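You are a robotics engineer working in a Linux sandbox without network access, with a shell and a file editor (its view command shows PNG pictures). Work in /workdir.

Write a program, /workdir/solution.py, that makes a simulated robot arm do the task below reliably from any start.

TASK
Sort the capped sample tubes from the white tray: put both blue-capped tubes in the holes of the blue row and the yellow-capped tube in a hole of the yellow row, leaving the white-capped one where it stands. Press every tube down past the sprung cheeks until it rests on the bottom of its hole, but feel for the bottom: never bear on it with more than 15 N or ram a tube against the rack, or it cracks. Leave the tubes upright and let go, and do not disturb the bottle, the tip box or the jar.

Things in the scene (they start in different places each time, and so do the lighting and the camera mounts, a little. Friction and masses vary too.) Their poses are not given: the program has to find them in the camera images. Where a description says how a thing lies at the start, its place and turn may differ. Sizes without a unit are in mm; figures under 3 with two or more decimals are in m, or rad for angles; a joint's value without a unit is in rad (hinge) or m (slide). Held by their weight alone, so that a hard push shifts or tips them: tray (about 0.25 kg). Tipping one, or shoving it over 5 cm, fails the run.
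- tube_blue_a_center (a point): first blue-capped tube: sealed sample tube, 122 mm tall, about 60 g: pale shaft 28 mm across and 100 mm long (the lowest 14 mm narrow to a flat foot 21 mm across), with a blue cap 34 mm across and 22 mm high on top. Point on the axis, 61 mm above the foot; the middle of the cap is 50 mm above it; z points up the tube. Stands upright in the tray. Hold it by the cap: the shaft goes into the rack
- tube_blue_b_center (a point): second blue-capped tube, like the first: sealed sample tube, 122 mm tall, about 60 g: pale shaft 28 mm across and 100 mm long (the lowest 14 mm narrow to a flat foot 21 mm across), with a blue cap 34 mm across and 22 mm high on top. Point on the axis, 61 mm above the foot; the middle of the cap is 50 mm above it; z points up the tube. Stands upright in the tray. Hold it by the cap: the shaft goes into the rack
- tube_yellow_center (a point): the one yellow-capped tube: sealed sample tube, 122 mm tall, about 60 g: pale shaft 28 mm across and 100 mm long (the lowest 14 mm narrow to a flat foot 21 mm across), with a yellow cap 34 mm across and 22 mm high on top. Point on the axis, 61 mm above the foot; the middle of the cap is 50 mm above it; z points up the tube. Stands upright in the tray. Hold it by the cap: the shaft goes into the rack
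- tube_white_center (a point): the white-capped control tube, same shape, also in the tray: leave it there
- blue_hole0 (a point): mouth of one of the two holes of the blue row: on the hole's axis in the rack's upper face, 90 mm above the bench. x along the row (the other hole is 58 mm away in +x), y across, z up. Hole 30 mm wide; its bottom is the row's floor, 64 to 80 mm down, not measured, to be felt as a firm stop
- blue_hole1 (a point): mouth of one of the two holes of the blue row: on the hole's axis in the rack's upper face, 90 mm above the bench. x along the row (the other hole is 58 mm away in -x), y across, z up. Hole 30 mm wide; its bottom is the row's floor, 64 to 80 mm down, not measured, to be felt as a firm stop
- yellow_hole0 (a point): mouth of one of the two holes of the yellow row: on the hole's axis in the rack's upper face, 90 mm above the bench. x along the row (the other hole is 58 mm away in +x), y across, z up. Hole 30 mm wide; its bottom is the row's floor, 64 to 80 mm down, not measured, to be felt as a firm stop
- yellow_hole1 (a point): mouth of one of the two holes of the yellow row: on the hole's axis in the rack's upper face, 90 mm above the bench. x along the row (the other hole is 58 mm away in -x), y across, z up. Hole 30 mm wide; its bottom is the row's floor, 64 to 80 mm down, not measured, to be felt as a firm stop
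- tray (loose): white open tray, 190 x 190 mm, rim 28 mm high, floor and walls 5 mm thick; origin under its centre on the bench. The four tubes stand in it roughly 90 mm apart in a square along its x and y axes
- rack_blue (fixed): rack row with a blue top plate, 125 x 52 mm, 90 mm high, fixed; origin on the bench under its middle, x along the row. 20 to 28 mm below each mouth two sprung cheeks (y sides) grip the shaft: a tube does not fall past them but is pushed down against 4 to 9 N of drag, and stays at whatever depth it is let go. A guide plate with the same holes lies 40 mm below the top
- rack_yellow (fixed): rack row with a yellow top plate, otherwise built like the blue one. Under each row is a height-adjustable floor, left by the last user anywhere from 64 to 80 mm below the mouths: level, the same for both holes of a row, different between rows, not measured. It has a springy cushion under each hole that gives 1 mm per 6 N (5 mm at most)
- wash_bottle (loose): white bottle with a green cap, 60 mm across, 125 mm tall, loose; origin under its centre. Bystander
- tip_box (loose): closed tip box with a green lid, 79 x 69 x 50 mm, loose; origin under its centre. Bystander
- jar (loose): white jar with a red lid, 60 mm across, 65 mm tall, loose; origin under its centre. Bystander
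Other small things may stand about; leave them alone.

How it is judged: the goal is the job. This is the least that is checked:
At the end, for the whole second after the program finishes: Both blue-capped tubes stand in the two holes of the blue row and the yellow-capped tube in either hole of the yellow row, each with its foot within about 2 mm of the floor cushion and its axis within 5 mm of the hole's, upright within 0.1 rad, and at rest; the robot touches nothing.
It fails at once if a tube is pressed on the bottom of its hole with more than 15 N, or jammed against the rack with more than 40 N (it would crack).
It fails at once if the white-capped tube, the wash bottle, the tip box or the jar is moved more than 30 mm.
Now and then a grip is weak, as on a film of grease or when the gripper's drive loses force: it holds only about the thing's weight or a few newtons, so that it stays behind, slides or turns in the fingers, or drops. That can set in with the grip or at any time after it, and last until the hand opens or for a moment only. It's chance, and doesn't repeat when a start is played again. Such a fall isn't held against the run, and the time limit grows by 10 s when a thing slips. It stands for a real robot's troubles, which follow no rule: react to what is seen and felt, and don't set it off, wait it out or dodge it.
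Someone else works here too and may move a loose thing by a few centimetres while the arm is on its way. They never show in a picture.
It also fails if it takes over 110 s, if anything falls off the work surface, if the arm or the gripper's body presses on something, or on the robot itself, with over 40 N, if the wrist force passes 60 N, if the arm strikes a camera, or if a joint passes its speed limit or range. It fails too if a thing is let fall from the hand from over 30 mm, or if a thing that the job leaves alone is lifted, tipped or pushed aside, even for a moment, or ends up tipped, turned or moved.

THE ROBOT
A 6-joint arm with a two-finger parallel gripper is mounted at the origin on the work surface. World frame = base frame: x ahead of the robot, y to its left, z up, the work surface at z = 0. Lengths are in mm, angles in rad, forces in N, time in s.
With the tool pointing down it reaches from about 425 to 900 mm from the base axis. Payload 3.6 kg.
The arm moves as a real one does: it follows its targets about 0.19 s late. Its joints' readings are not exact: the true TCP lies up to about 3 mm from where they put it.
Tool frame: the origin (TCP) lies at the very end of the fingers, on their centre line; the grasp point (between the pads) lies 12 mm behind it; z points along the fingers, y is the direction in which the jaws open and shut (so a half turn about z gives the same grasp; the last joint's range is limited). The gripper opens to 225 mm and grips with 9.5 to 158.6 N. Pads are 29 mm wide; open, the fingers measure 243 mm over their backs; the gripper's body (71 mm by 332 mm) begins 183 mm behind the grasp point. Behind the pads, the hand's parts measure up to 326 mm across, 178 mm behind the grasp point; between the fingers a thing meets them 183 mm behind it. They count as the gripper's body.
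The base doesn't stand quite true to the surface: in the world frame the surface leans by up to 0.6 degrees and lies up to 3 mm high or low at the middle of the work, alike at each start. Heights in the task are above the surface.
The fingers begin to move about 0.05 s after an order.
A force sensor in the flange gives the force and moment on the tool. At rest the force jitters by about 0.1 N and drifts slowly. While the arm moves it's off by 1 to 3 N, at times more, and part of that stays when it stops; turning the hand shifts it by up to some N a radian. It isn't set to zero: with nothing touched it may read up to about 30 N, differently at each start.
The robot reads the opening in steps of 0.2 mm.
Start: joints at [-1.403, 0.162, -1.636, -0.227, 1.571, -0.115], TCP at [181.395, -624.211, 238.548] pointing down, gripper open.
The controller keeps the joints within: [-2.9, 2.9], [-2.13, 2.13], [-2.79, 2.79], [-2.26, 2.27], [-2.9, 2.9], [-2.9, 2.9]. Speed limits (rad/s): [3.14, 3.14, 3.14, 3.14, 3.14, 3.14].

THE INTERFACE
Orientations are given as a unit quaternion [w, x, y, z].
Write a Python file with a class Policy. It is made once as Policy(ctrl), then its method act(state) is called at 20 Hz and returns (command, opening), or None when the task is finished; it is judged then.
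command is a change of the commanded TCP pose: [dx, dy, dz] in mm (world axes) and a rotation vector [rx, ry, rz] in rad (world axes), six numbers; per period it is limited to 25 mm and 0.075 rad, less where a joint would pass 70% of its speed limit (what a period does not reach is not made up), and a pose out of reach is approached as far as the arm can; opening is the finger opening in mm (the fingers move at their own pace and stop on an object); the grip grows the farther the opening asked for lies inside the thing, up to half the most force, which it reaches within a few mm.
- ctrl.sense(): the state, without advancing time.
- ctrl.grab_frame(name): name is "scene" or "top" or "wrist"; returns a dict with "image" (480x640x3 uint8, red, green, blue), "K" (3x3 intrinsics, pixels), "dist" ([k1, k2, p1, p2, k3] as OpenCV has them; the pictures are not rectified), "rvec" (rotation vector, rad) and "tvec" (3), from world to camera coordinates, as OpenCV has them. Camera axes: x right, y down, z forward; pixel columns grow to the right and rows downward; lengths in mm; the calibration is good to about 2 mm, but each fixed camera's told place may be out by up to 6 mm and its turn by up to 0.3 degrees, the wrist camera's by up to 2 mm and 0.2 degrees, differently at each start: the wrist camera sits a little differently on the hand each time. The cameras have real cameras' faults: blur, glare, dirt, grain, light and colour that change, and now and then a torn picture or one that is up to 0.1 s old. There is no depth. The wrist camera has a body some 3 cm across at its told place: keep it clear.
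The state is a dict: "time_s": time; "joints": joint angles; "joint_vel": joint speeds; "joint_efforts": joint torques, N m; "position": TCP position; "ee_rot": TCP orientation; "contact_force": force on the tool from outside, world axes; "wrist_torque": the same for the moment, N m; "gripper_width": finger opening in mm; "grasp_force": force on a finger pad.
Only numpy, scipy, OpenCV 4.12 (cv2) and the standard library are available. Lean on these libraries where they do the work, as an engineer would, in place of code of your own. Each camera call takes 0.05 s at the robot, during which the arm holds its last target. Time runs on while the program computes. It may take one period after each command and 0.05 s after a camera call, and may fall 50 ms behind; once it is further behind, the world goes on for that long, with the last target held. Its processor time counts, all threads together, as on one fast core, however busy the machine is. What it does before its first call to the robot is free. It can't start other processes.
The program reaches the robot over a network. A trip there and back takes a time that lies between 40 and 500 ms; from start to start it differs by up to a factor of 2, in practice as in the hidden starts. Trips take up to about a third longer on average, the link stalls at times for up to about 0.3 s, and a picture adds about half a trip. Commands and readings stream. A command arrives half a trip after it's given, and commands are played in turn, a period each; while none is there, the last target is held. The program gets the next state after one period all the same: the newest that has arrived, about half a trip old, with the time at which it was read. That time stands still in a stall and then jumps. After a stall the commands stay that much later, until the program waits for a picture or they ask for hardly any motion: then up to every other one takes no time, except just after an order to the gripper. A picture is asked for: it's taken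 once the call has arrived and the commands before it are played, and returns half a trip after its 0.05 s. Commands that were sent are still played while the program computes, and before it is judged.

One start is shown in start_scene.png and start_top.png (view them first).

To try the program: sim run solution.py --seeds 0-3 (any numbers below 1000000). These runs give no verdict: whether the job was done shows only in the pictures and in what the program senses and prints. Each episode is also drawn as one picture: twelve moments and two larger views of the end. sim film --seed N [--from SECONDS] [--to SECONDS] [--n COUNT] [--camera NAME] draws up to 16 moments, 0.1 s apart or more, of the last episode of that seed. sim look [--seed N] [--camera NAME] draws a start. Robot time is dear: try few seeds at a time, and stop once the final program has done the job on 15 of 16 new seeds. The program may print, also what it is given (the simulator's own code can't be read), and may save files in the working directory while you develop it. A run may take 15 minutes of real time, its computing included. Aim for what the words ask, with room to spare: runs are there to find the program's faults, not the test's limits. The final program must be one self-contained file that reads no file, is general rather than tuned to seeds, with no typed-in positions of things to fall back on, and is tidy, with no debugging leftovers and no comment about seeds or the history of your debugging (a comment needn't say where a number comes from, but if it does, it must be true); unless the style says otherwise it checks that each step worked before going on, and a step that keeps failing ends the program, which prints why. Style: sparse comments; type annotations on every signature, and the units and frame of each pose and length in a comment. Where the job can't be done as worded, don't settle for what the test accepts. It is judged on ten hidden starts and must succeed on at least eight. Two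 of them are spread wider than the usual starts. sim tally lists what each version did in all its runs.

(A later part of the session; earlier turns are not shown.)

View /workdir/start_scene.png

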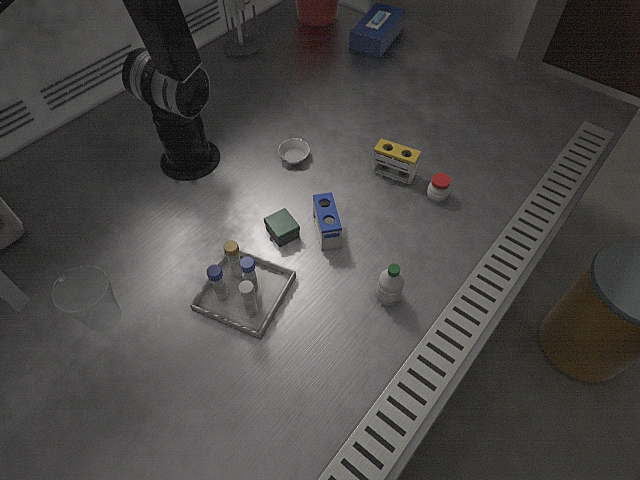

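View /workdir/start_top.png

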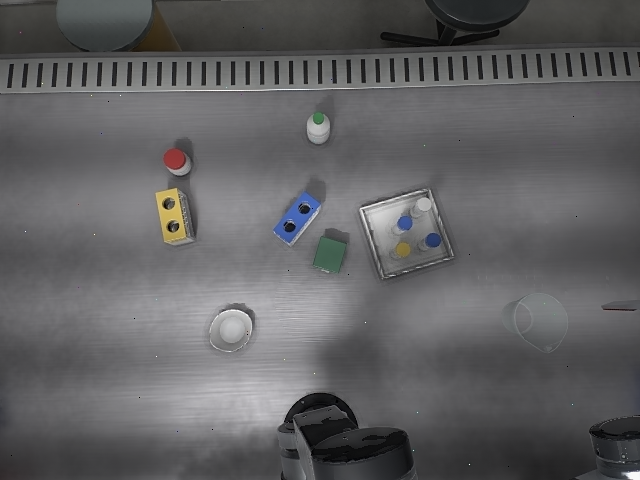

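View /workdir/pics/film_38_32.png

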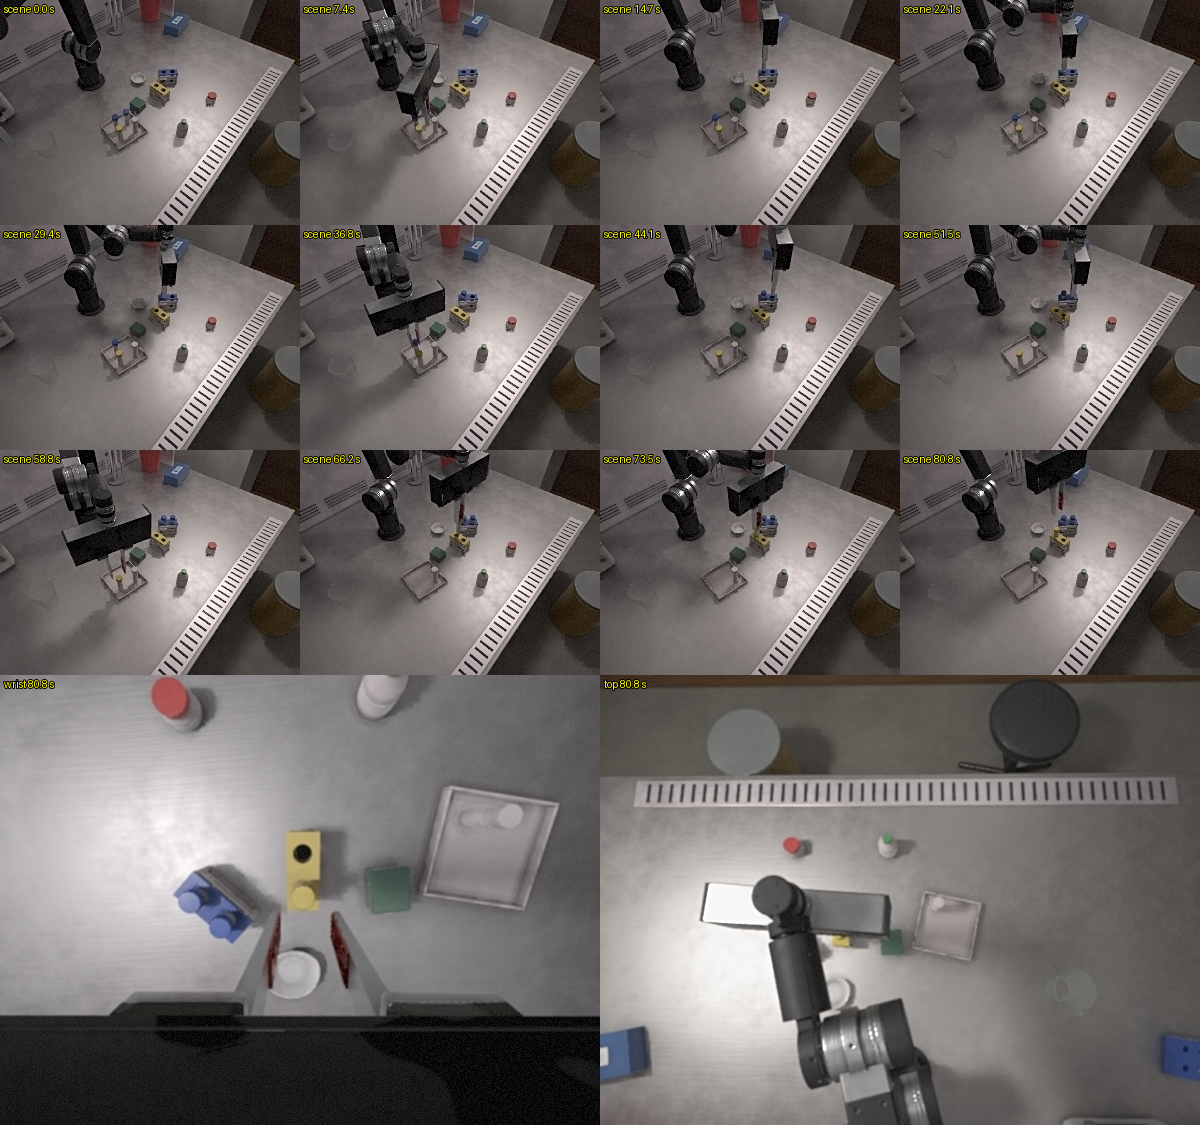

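```bash
cd /workdir && sim run solution.py --seeds 36-41
```

```text
seed 36: ran (72.12 s, 0.1 s of it while the program computed)
  peaks (forces smoothed over 0.04 s; joint_speed as a share of its limit): {'wrist_N': 13.78, 'joint_speed': 0.37}
  printed:
     23.1 s  bottom felt 74.8 mm down, after 3.6 N of drag
     24.4 s  blue tube seated
     46.6 s  bottom felt 75.2 mm down, after 3.2 N of drag
     47.9 s  blue tube seated
     69.4 s  bottom felt 69.4 mm down, after 3.3 N of drag
     70.7 s  yellow tube seated
     70.7 s  all three tubes are seated
seed 37: ran (73.93 s, 0.1 s of it while the program computed)
  peaks (forces smoothed over 0.04 s; joint_speed as a share of its limit): {'wrist_N': 10.0, 'joint_speed': 0.39}
  printed:
     24.2 s  bottom felt 78.4 mm down, after 2.4 N of drag
     25.5 s  blue tube seated
     46.7 s  bottom felt 78.6 mm down, after 2.6 N of drag
     48.0 s  blue tube seated
     71.2 s  bottom felt 74.3 mm down, after 2.5 N of drag
     72.5 s  yellow tube seated
     72.5 s  all three tubes are seated
seed 38: ran (79.31 s, 0.12 s of it while the program computed)
  peaks (forces smoothed over 0.04 s; joint_speed as a share of its limit): {'wrist_N': 10.92, 'joint_speed': 0.36}
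  printed:
     28.0 s  bottom felt 81.9 mm down, after 2.9 N of drag
     29.3 s  blue tube seated
     52.2 s  bottom felt 81.8 mm down, after 2.7 N of drag
     53.5 s  blue tube seated
     63.1 s  the tube has slid 6 mm in the fingers
     76.5 s  bottom felt 71.2 mm down, after 3.0 N of drag
     77.8 s  yellow tube seated
     77.8 s  all three tubes are seated
seed 39: ran (84.23 s, 0.1 s of it while the program computed)
  peaks (forces smoothed over 0.04 s; joint_speed as a share of its limit): {'wrist_N': 11.28, 'joint_speed': 0.32}
  printed:
     30.4 s  bottom felt 80.7 mm down, after 3.5 N of drag
     31.9 s  blue tube seated
     55.9 s  bottom felt 80.6 mm down, after 3.0 N of drag
     57.3 s  blue tube seated
     81.3 s  bottom felt 69.1 mm down, after 3.6 N of drag
     82.7 s  yellow tube seated
     82.7 s  all three tubes are seated
seed 40: ran (82.72 s, 0.15 s of it while the program computed)
  peaks (forces smoothed over 0.04 s; joint_speed as a share of its limit): {'wrist_N': 11.64, 'joint_speed': 0.33}
  printed:
     26.1 s  bottom felt 79.0 mm down, after 3.5 N of drag
     27.5 s  blue tube seated
     50.0 s  bottom felt 79.2 mm down, after 3.2 N of drag
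     51.3 s  blue tube seated
     68.2 s  slipping 31 mm down, gripping again
     70.2 s  slipping 39 mm down, gripping again
     79.9 s  bottom felt 81.0 mm down, after 2.7 N of drag
     81.2 s  yellow tube seated
     81.2 s  all three tubes are seated
seed 41: ran (77.4 s, 0.1 s of it while the program computed)
  peaks (forces smoothed over 0.04 s; joint_speed as a share of its limit): {'wrist_N': 10.82, 'joint_speed': 0.32}
  printed:
      6.5 s  poor grip (11 N), gripping again
     13.4 s  the tube has slid 5 mm in the fingers
     27.2 s  bottom felt 72.1 mm down, after 2.6 N of drag
     28.4 s  blue tube seated
     48.9 s  bottom felt 71.4 mm down, after 2.8 N of drag
     50.1 s  blue tube seated
     74.6 s  bottom felt 77.8 mm down, after 2.4 N of drag
     75.9 s  yellow tube seated
     75.9 s  all three tubes are seated
seed 36 drawn, picture: /workdir/pics/film_44_36.png
seed 37 drawn, picture: /workdir/pics/film_44_37.png
seed 38 drawn, picture: /workdir/pics/film_44_38.png
seed 39 drawn, picture: /workdir/pics/film_44_39.png
seed 40 drawn, picture: /workdir/pics/film_44_40.png
seed 41 drawn, picture: /workdir/pics/film_44_41.png
6 run
```

```bash
cd /workdir && sim run solution.py --seeds 42-47; python3 - <<'E'
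import cv2,glob,numpy as np
ims=[]
for s in range(32,48):
    f=sorted(glob.glob(f'pics/film_*_{s}.png'))[-1]; im=cv2.imread(f)[675:1000,:600].copy()
    cv2.putText(im,str(s),(540,30),0,.9,(0,0,255),2); ims.append(cv2.resize(im,(480,260)))
cv2.imwrite('m.png',np.vstack([np.hstack(ims[i:i+4]) for i in range(0,16,4)]))
E
```

View /workdir/m.png

```text
seed 42: ran (75.03 s, 0.1 s of it while the program computed)
  peaks (forces smoothed over 0.04 s; joint_speed as a share of its limit): {'wrist_N': 12.59, 'joint_speed': 0.32}
  printed:
     25.4 s  bottom felt 77.6 mm down, after 3.3 N of drag
     26.7 s  blue tube seated
     48.3 s  bottom felt 77.8 mm down, after 3.0 N of drag
     49.6 s  blue tube seated
     72.2 s  bottom felt 75.8 mm down, after 3.4 N of drag
     73.6 s  yellow tube seated
     73.6 s  all three tubes are seated
seed 43: ran (83.77 s, 0.1 s of it while the program computed)
  peaks (forces smoothed over 0.04 s; joint_speed as a share of its limit): {'wrist_N': 10.05, 'joint_speed': 0.34}
  printed:
     25.6 s  bottom felt 76.8 mm down, after 2.1 N of drag
     26.9 s  blue tube seated
     49.3 s  bottom felt 76.8 mm down, after 2.8 N of drag
     50.7 s  blue tube seated
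     80.9 s  bottom felt 101.7 mm down, after 2.8 N of drag
     82.3 s  yellow tube seated
     82.3 s  all three tubes are seated
seed 44: ran (77.78 s, 0.1 s of it while the program computed)
  peaks (forces smoothed over 0.04 s; joint_speed as a share of its limit): {'wrist_N': 12.39, 'joint_speed': 0.32}
  printed:
     25.6 s  bottom felt 72.1 mm down, after 2.8 N of drag
     27.0 s  blue tube seated
     50.5 s  bottom felt 72.3 mm down, after 2.9 N of drag
     51.8 s  blue tube seated
     74.9 s  bottom felt 68.2 mm down, after 3.4 N of drag
     76.2 s  yellow tube seated
     76.2 s  all three tubes are seated
seed 45: ran (80.18 s, 0.15 s of it while the program computed)
  peaks (forces smoothed over 0.04 s; joint_speed as a share of its limit): {'wrist_N': 10.36, 'joint_speed': 0.34}
  printed:
     24.7 s  bottom felt 73.1 mm down, after 3.0 N of drag
     26.1 s  blue tube seated
     48.2 s  bottom felt 73.1 mm down, after 2.8 N of drag
     49.5 s  blue tube seated
     77.2 s  bottom felt 83.4 mm down, after 2.9 N of drag
     78.5 s  yellow tube seated
     78.5 s  all three tubes are seated
seed 46: ran (71.28 s, 0.1 s of it while the program computed)
  peaks (forces smoothed over 0.04 s; joint_speed as a share of its limit): {'wrist_N': 12.04, 'joint_speed': 0.33}
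  printed:
     21.5 s  bottom felt 66.8 mm down, after 3.0 N of drag
     22.8 s  blue tube seated
     43.5 s  bottom felt 67.5 mm down, after 2.5 N of drag
     44.9 s  blue tube seated
     68.4 s  bottom felt 78.7 mm down, after 2.5 N of drag
     69.8 s  yellow tube seated
     69.8 s  all three tubes are seated
seed 47: ran (76.12 s, 0.2 s of it while the program computed)
  peaks (forces smoothed over 0.04 s; joint_speed as a share of its limit): {'wrist_N': 11.2, 'joint_speed': 0.32}
  printed:
     23.4 s  bottom felt 70.2 mm down, after 2.5 N of drag
     24.7 s  blue tube seated
     48.0 s  bottom felt 70.8 mm down, after 3.1 N of drag
     49.4 s  blue tube seated
     73.3 s  bottom felt 75.3 mm down, after 2.9 N of drag
     74.6 s  yellow tube seated
     74.6 s  all three tubes are seated
seed 42 drawn, picture: /workdir/pics/film_50_42.png
seed 43 drawn, picture: /workdir/pics/film_50_43.png
seed 44 drawn, picture: /workdir/pics/film_50_44.png
seed 45 drawn, picture: /workdir/pics/film_50_45.png
seed 46 drawn, picture: /workdir/pics/film_50_46.png
seed 47 drawn, picture: /workdir/pics/film_50_47.png
6 run
```

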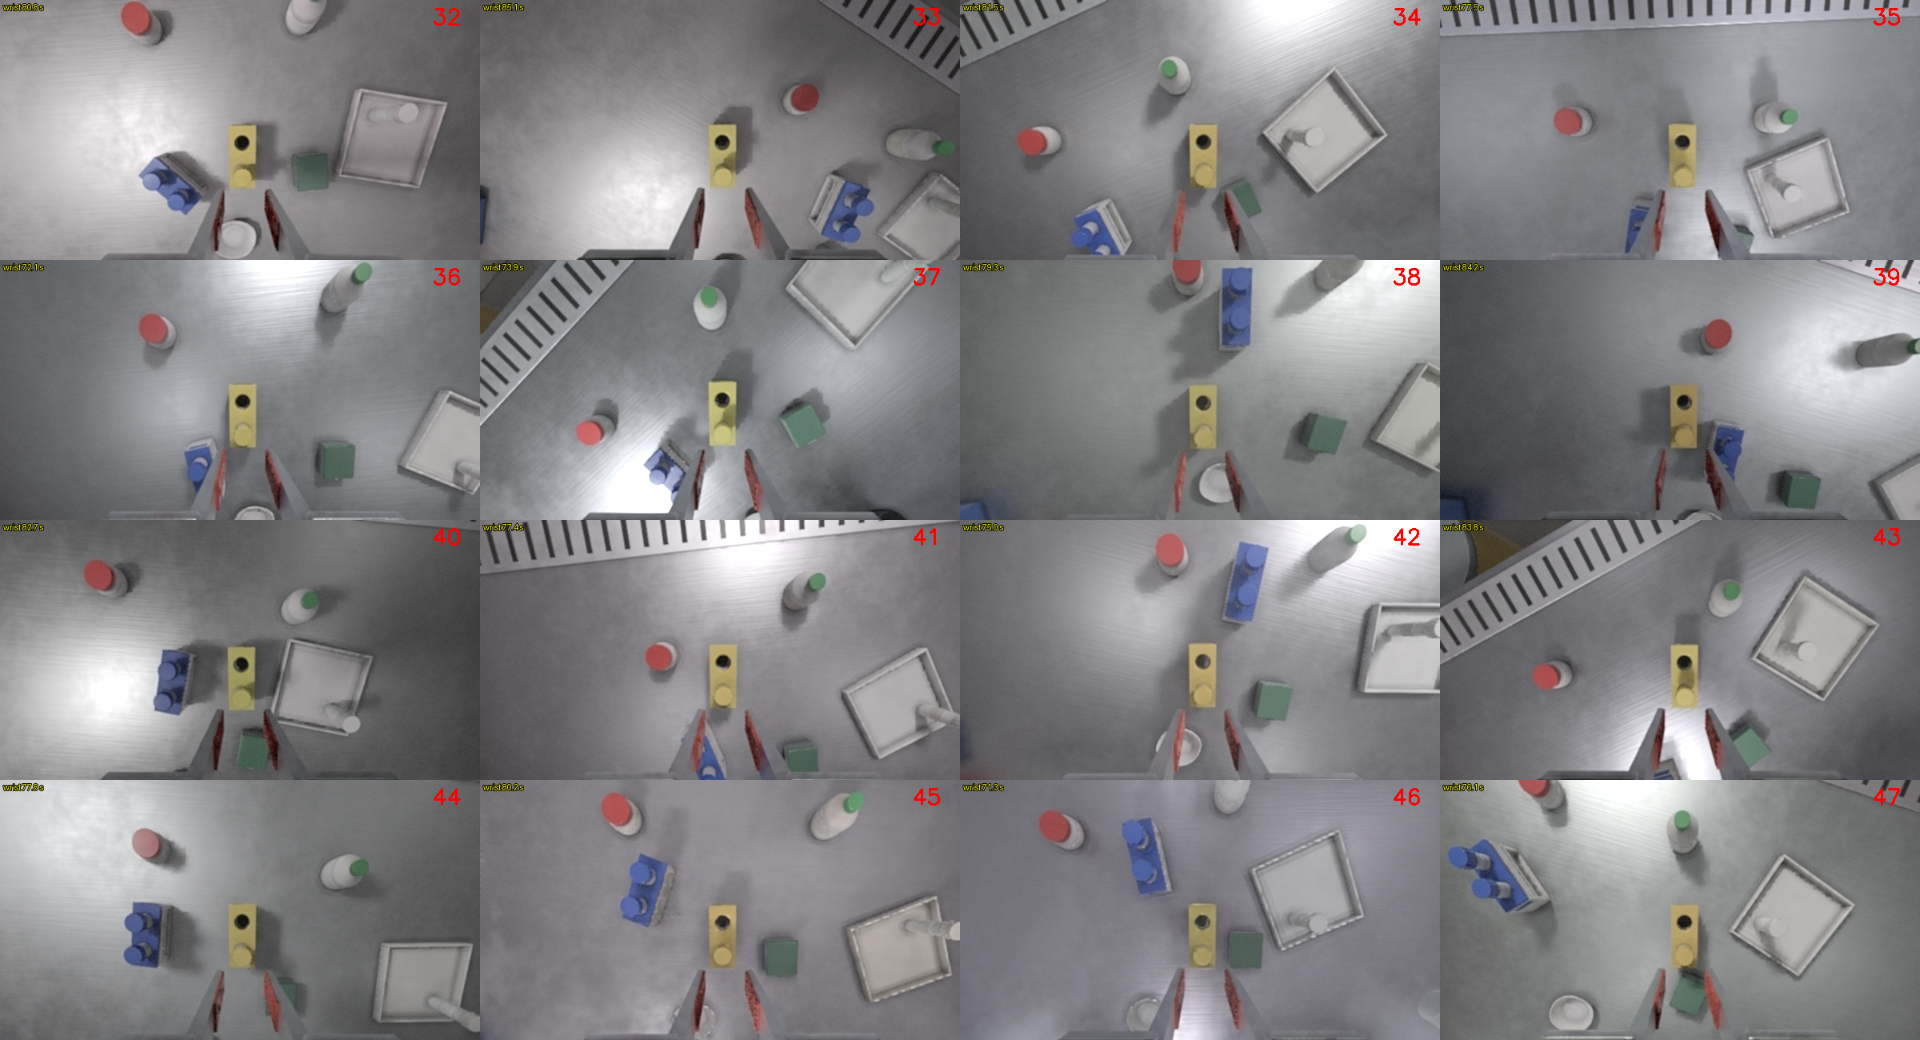

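```bash
cd /workdir && python3 - <<'E'
import cv2,glob,numpy as np
ims=[]
for s in range(32,48):
    f=sorted(glob.glob(f'pics/film_*_{s}.png'))[-1]; im=cv2.resize(cv2.imread(f)[450+50:450+170,900+85:900+245],(480,360),interpolation=cv2.INTER_CUBIC)
    cv2.putText(im,str(s),(10,30),0,.9,(0,0,255),2); ims.append(im)
cv2.imwrite('m.png',np.vstack([np.hstack(ims[i:i+4]) for i in range(0,16,4)]))
ims=[]
for s in (32,44,47,41,45,43):
    f=sorted(glob.glob(f'pics/film_*_{s}.png'))[-1]; im=cv2.resize(cv2.imread(f)[675+140:675+250,275:335],None,fx=5,fy=5,interpolation=cv2.INTER_CUBIC)
    cv2.putText(im,str(s),(10,30),0,.9,(0,0,255),2); ims.append(im)
cv2.imwrite('g.png',np.hstack(ims))
E
sim film --seed 43 --from 58 --to 81 --n 16 --camera wrist; sim tally | tail -8
```

View /workdir/m.png

View /workdir/g.png

```text
picture: /workdir/pics/part_2_43.png
version 9, hole.py: 1 runs, on seeds 22; peak wrist force 19 N, highest fall 20 mm, largest shift of a thing to be left alone 0 mm
version 10, drop.py: 3 runs, on seeds 23-25; peak wrist force 54 N, highest fall 96 mm, largest shift of a thing to be left alone 0 mm
version 11, weakrig.py: 2 runs, on seeds 26-27; peak wrist force 20 N, highest fall 0 mm, largest shift of a thing to be left alone 1 mm
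version 12, weakrig.py: 2 runs, on seeds 27-28; peak wrist force 20 N, highest fall 0 mm, largest shift of a thing to be left alone 1 mm
version 13, dev.py: 2 runs, on seeds 29-30; peak wrist force 12 N, highest fall 0 mm, largest shift of a thing to be left alone 0 mm
version 14, drop.py: 1 runs, on seeds 24; peak wrist force 16 N, highest fall 60 mm, largest shift of a thing to be left alone 2 mm
version 15, hole.py: 1 runs, on seeds 31; peak wrist force 12 N, highest fall 24 mm, largest shift of a thing to be left alone 0 mm
version 16, solution.py as it stands: 16 runs, on seeds 32-47; peak wrist force 14 N, highest fall 0 mm, largest shift of a thing to be left alone 0 mm
```

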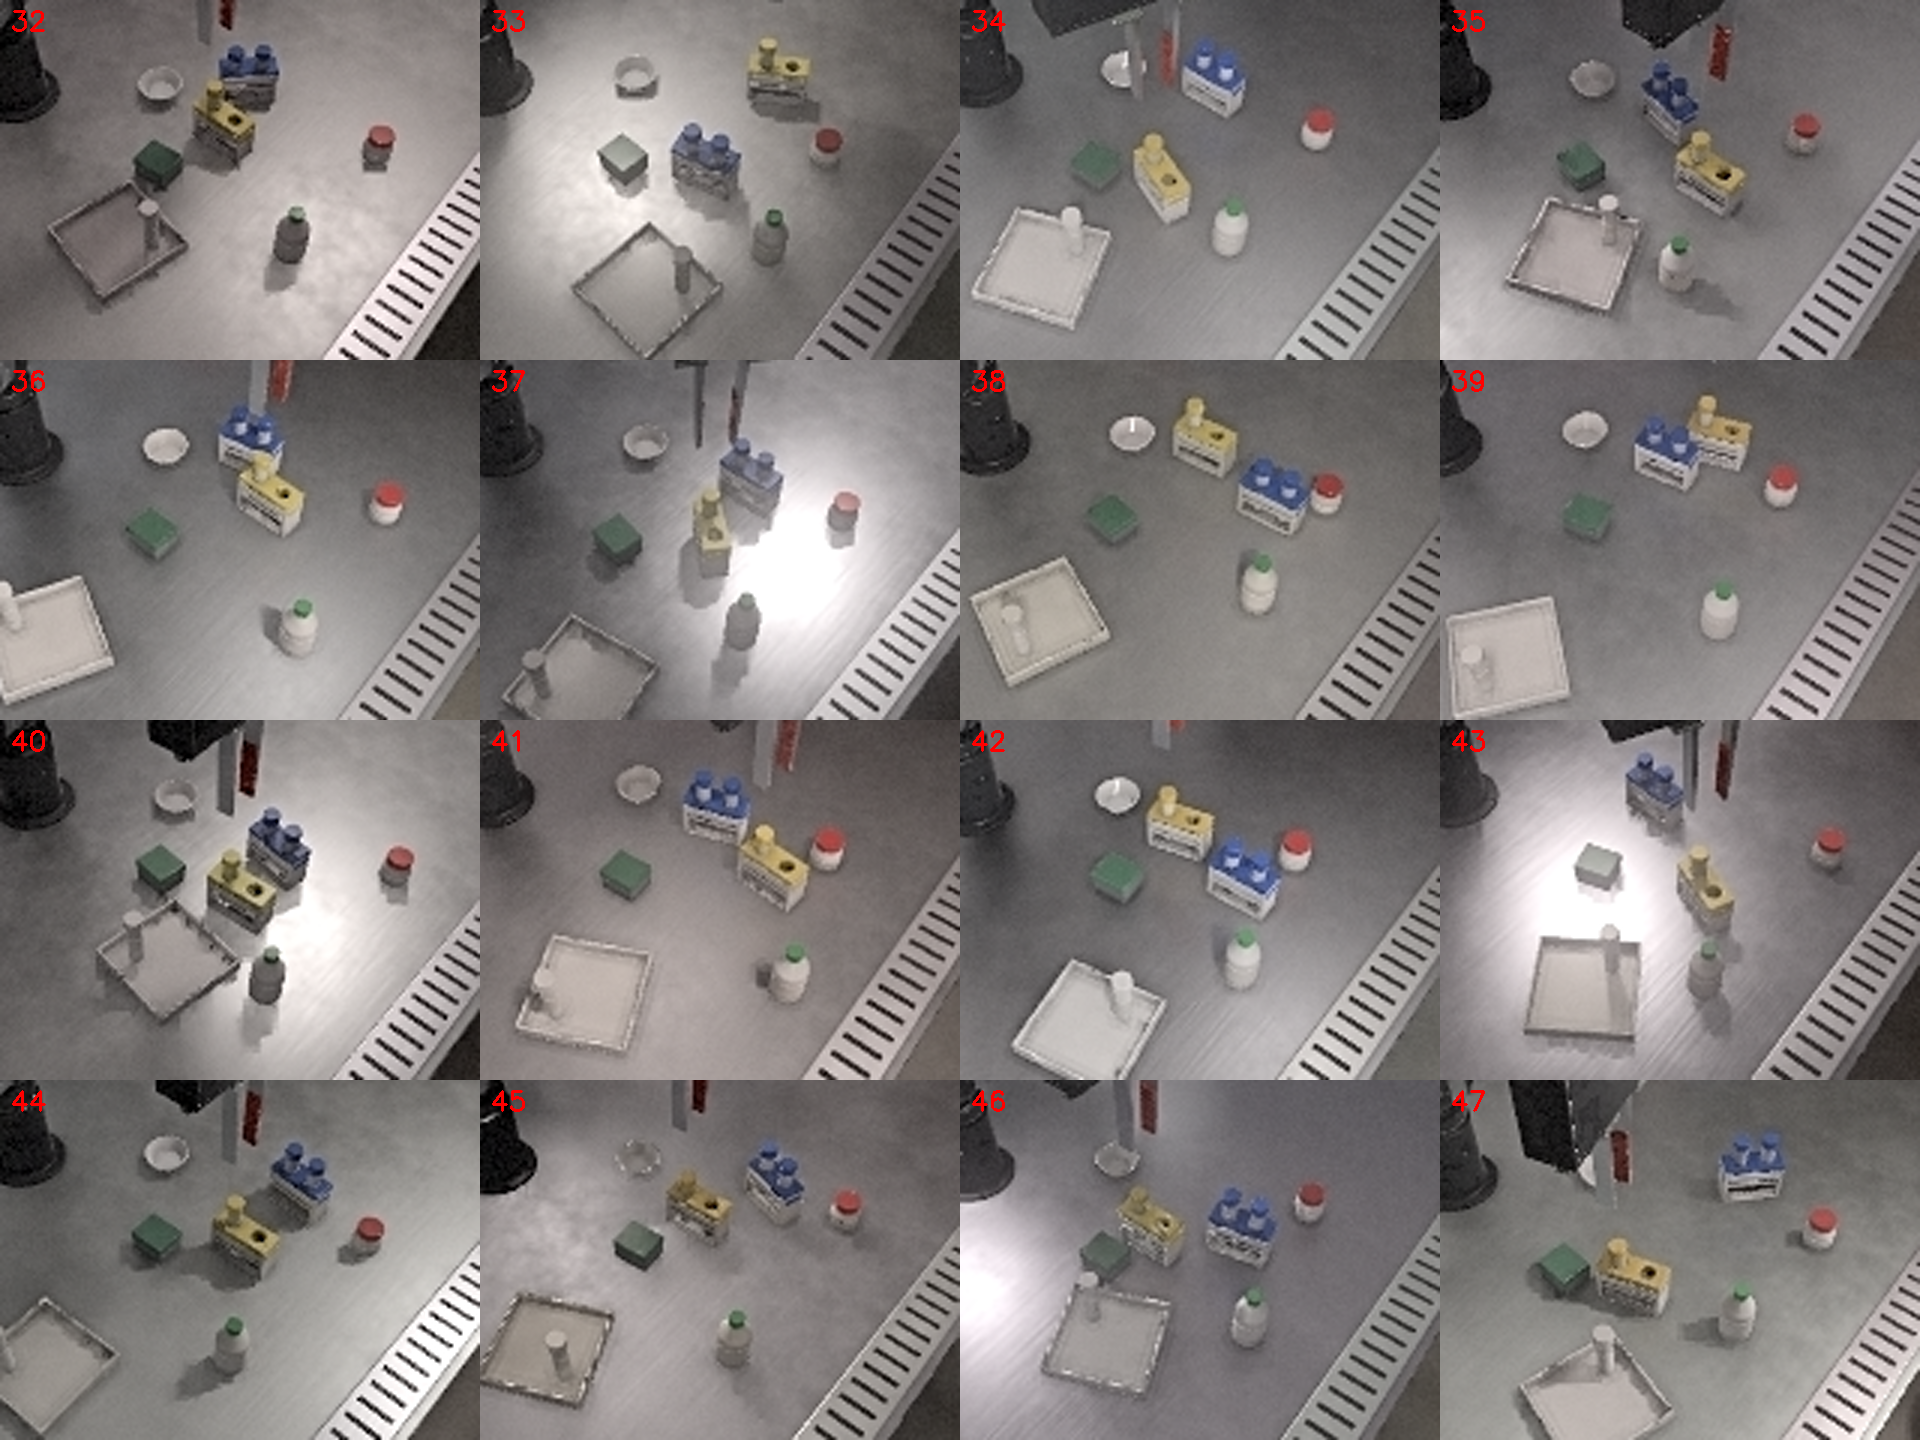

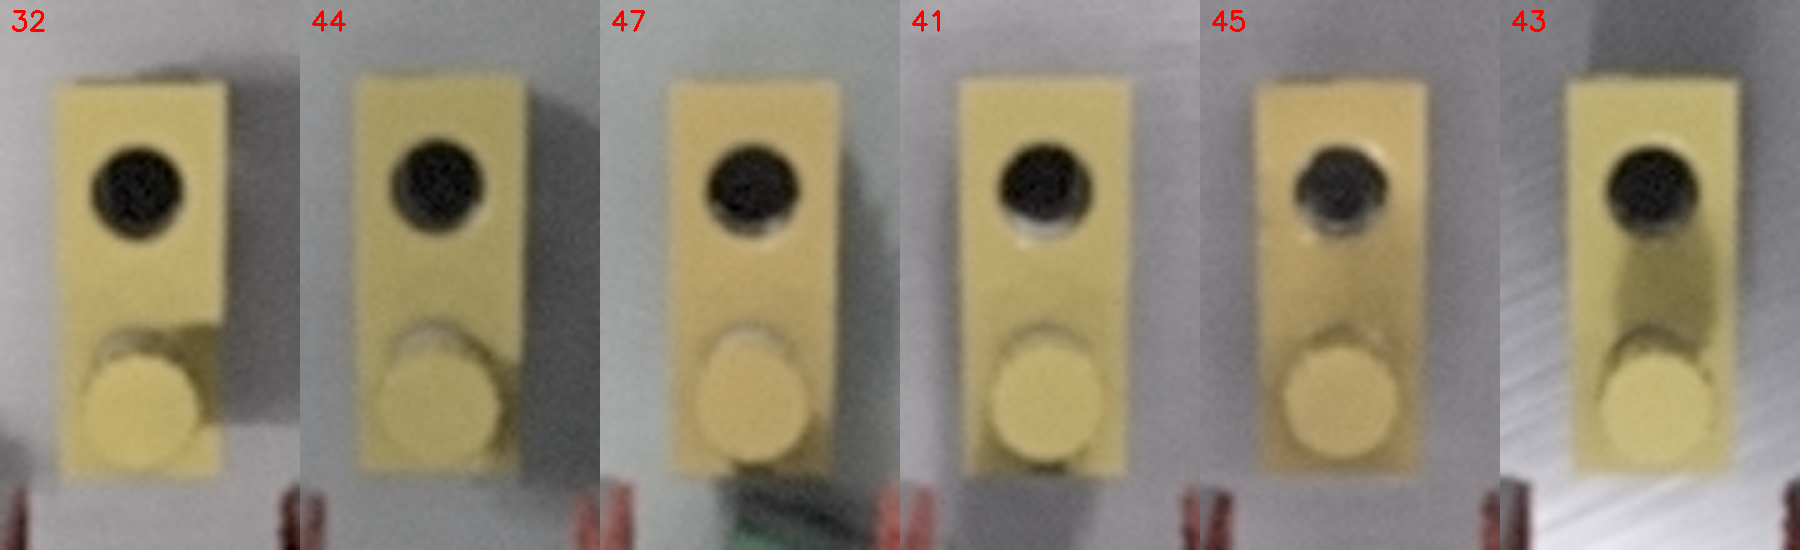

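View /workdir/pics/part_2_43.png

```bash
cd /workdir && grep -n -i -E "seed|debug|TODO|pickle|open\(" solution.py; wc -l solution.py; grep -E "^(import|from)" solution.py
```

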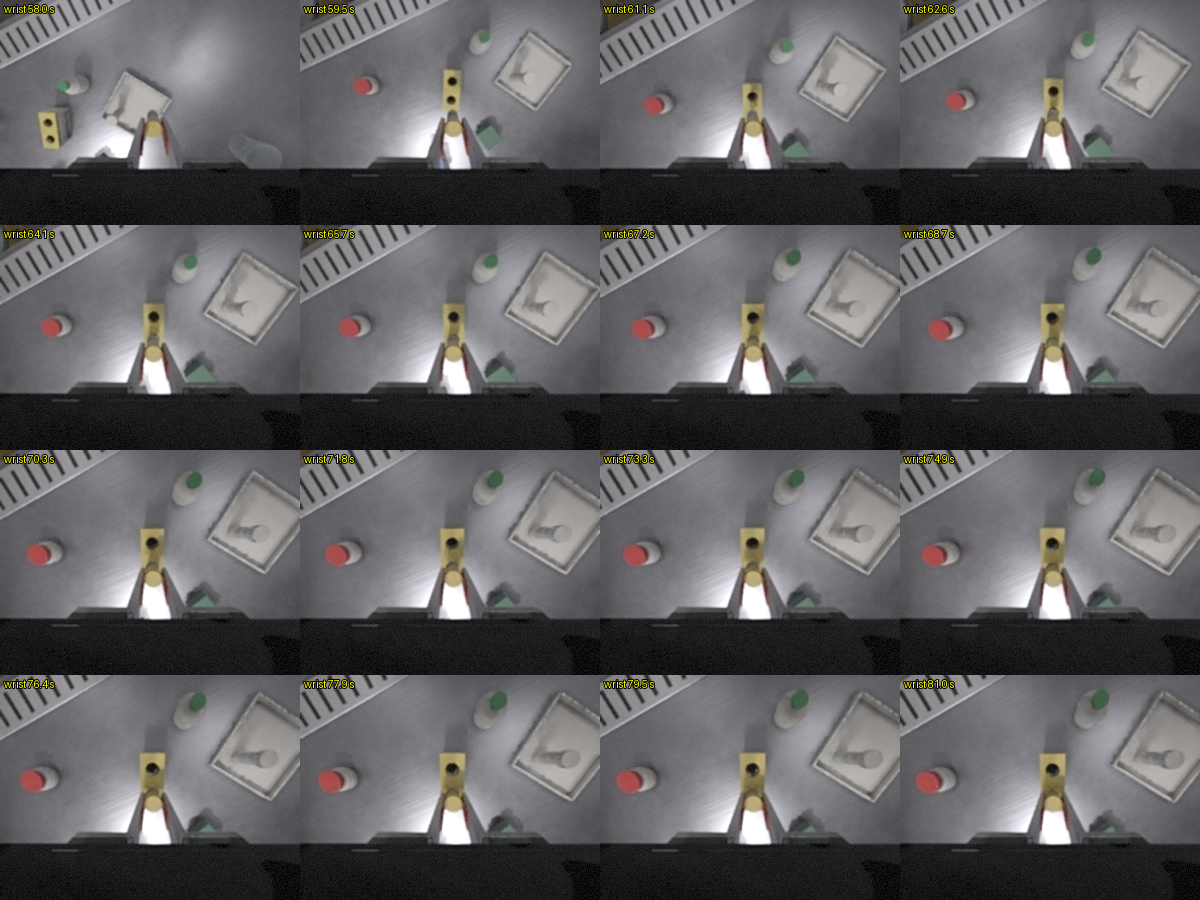

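```text
1012 solution.py
from __future__ import annotations
from dataclasses import dataclass, field
from typing import Any, Callable, Generator, Optional
import cv2
import numpy as np
from scipy.ndimage import gaussian_filter1d, map_coordinates, maximum_filter
from scipy.optimize import least_squares
from scipy.signal.windows import tukey
from scipy.spatial.transform import Rotation
```

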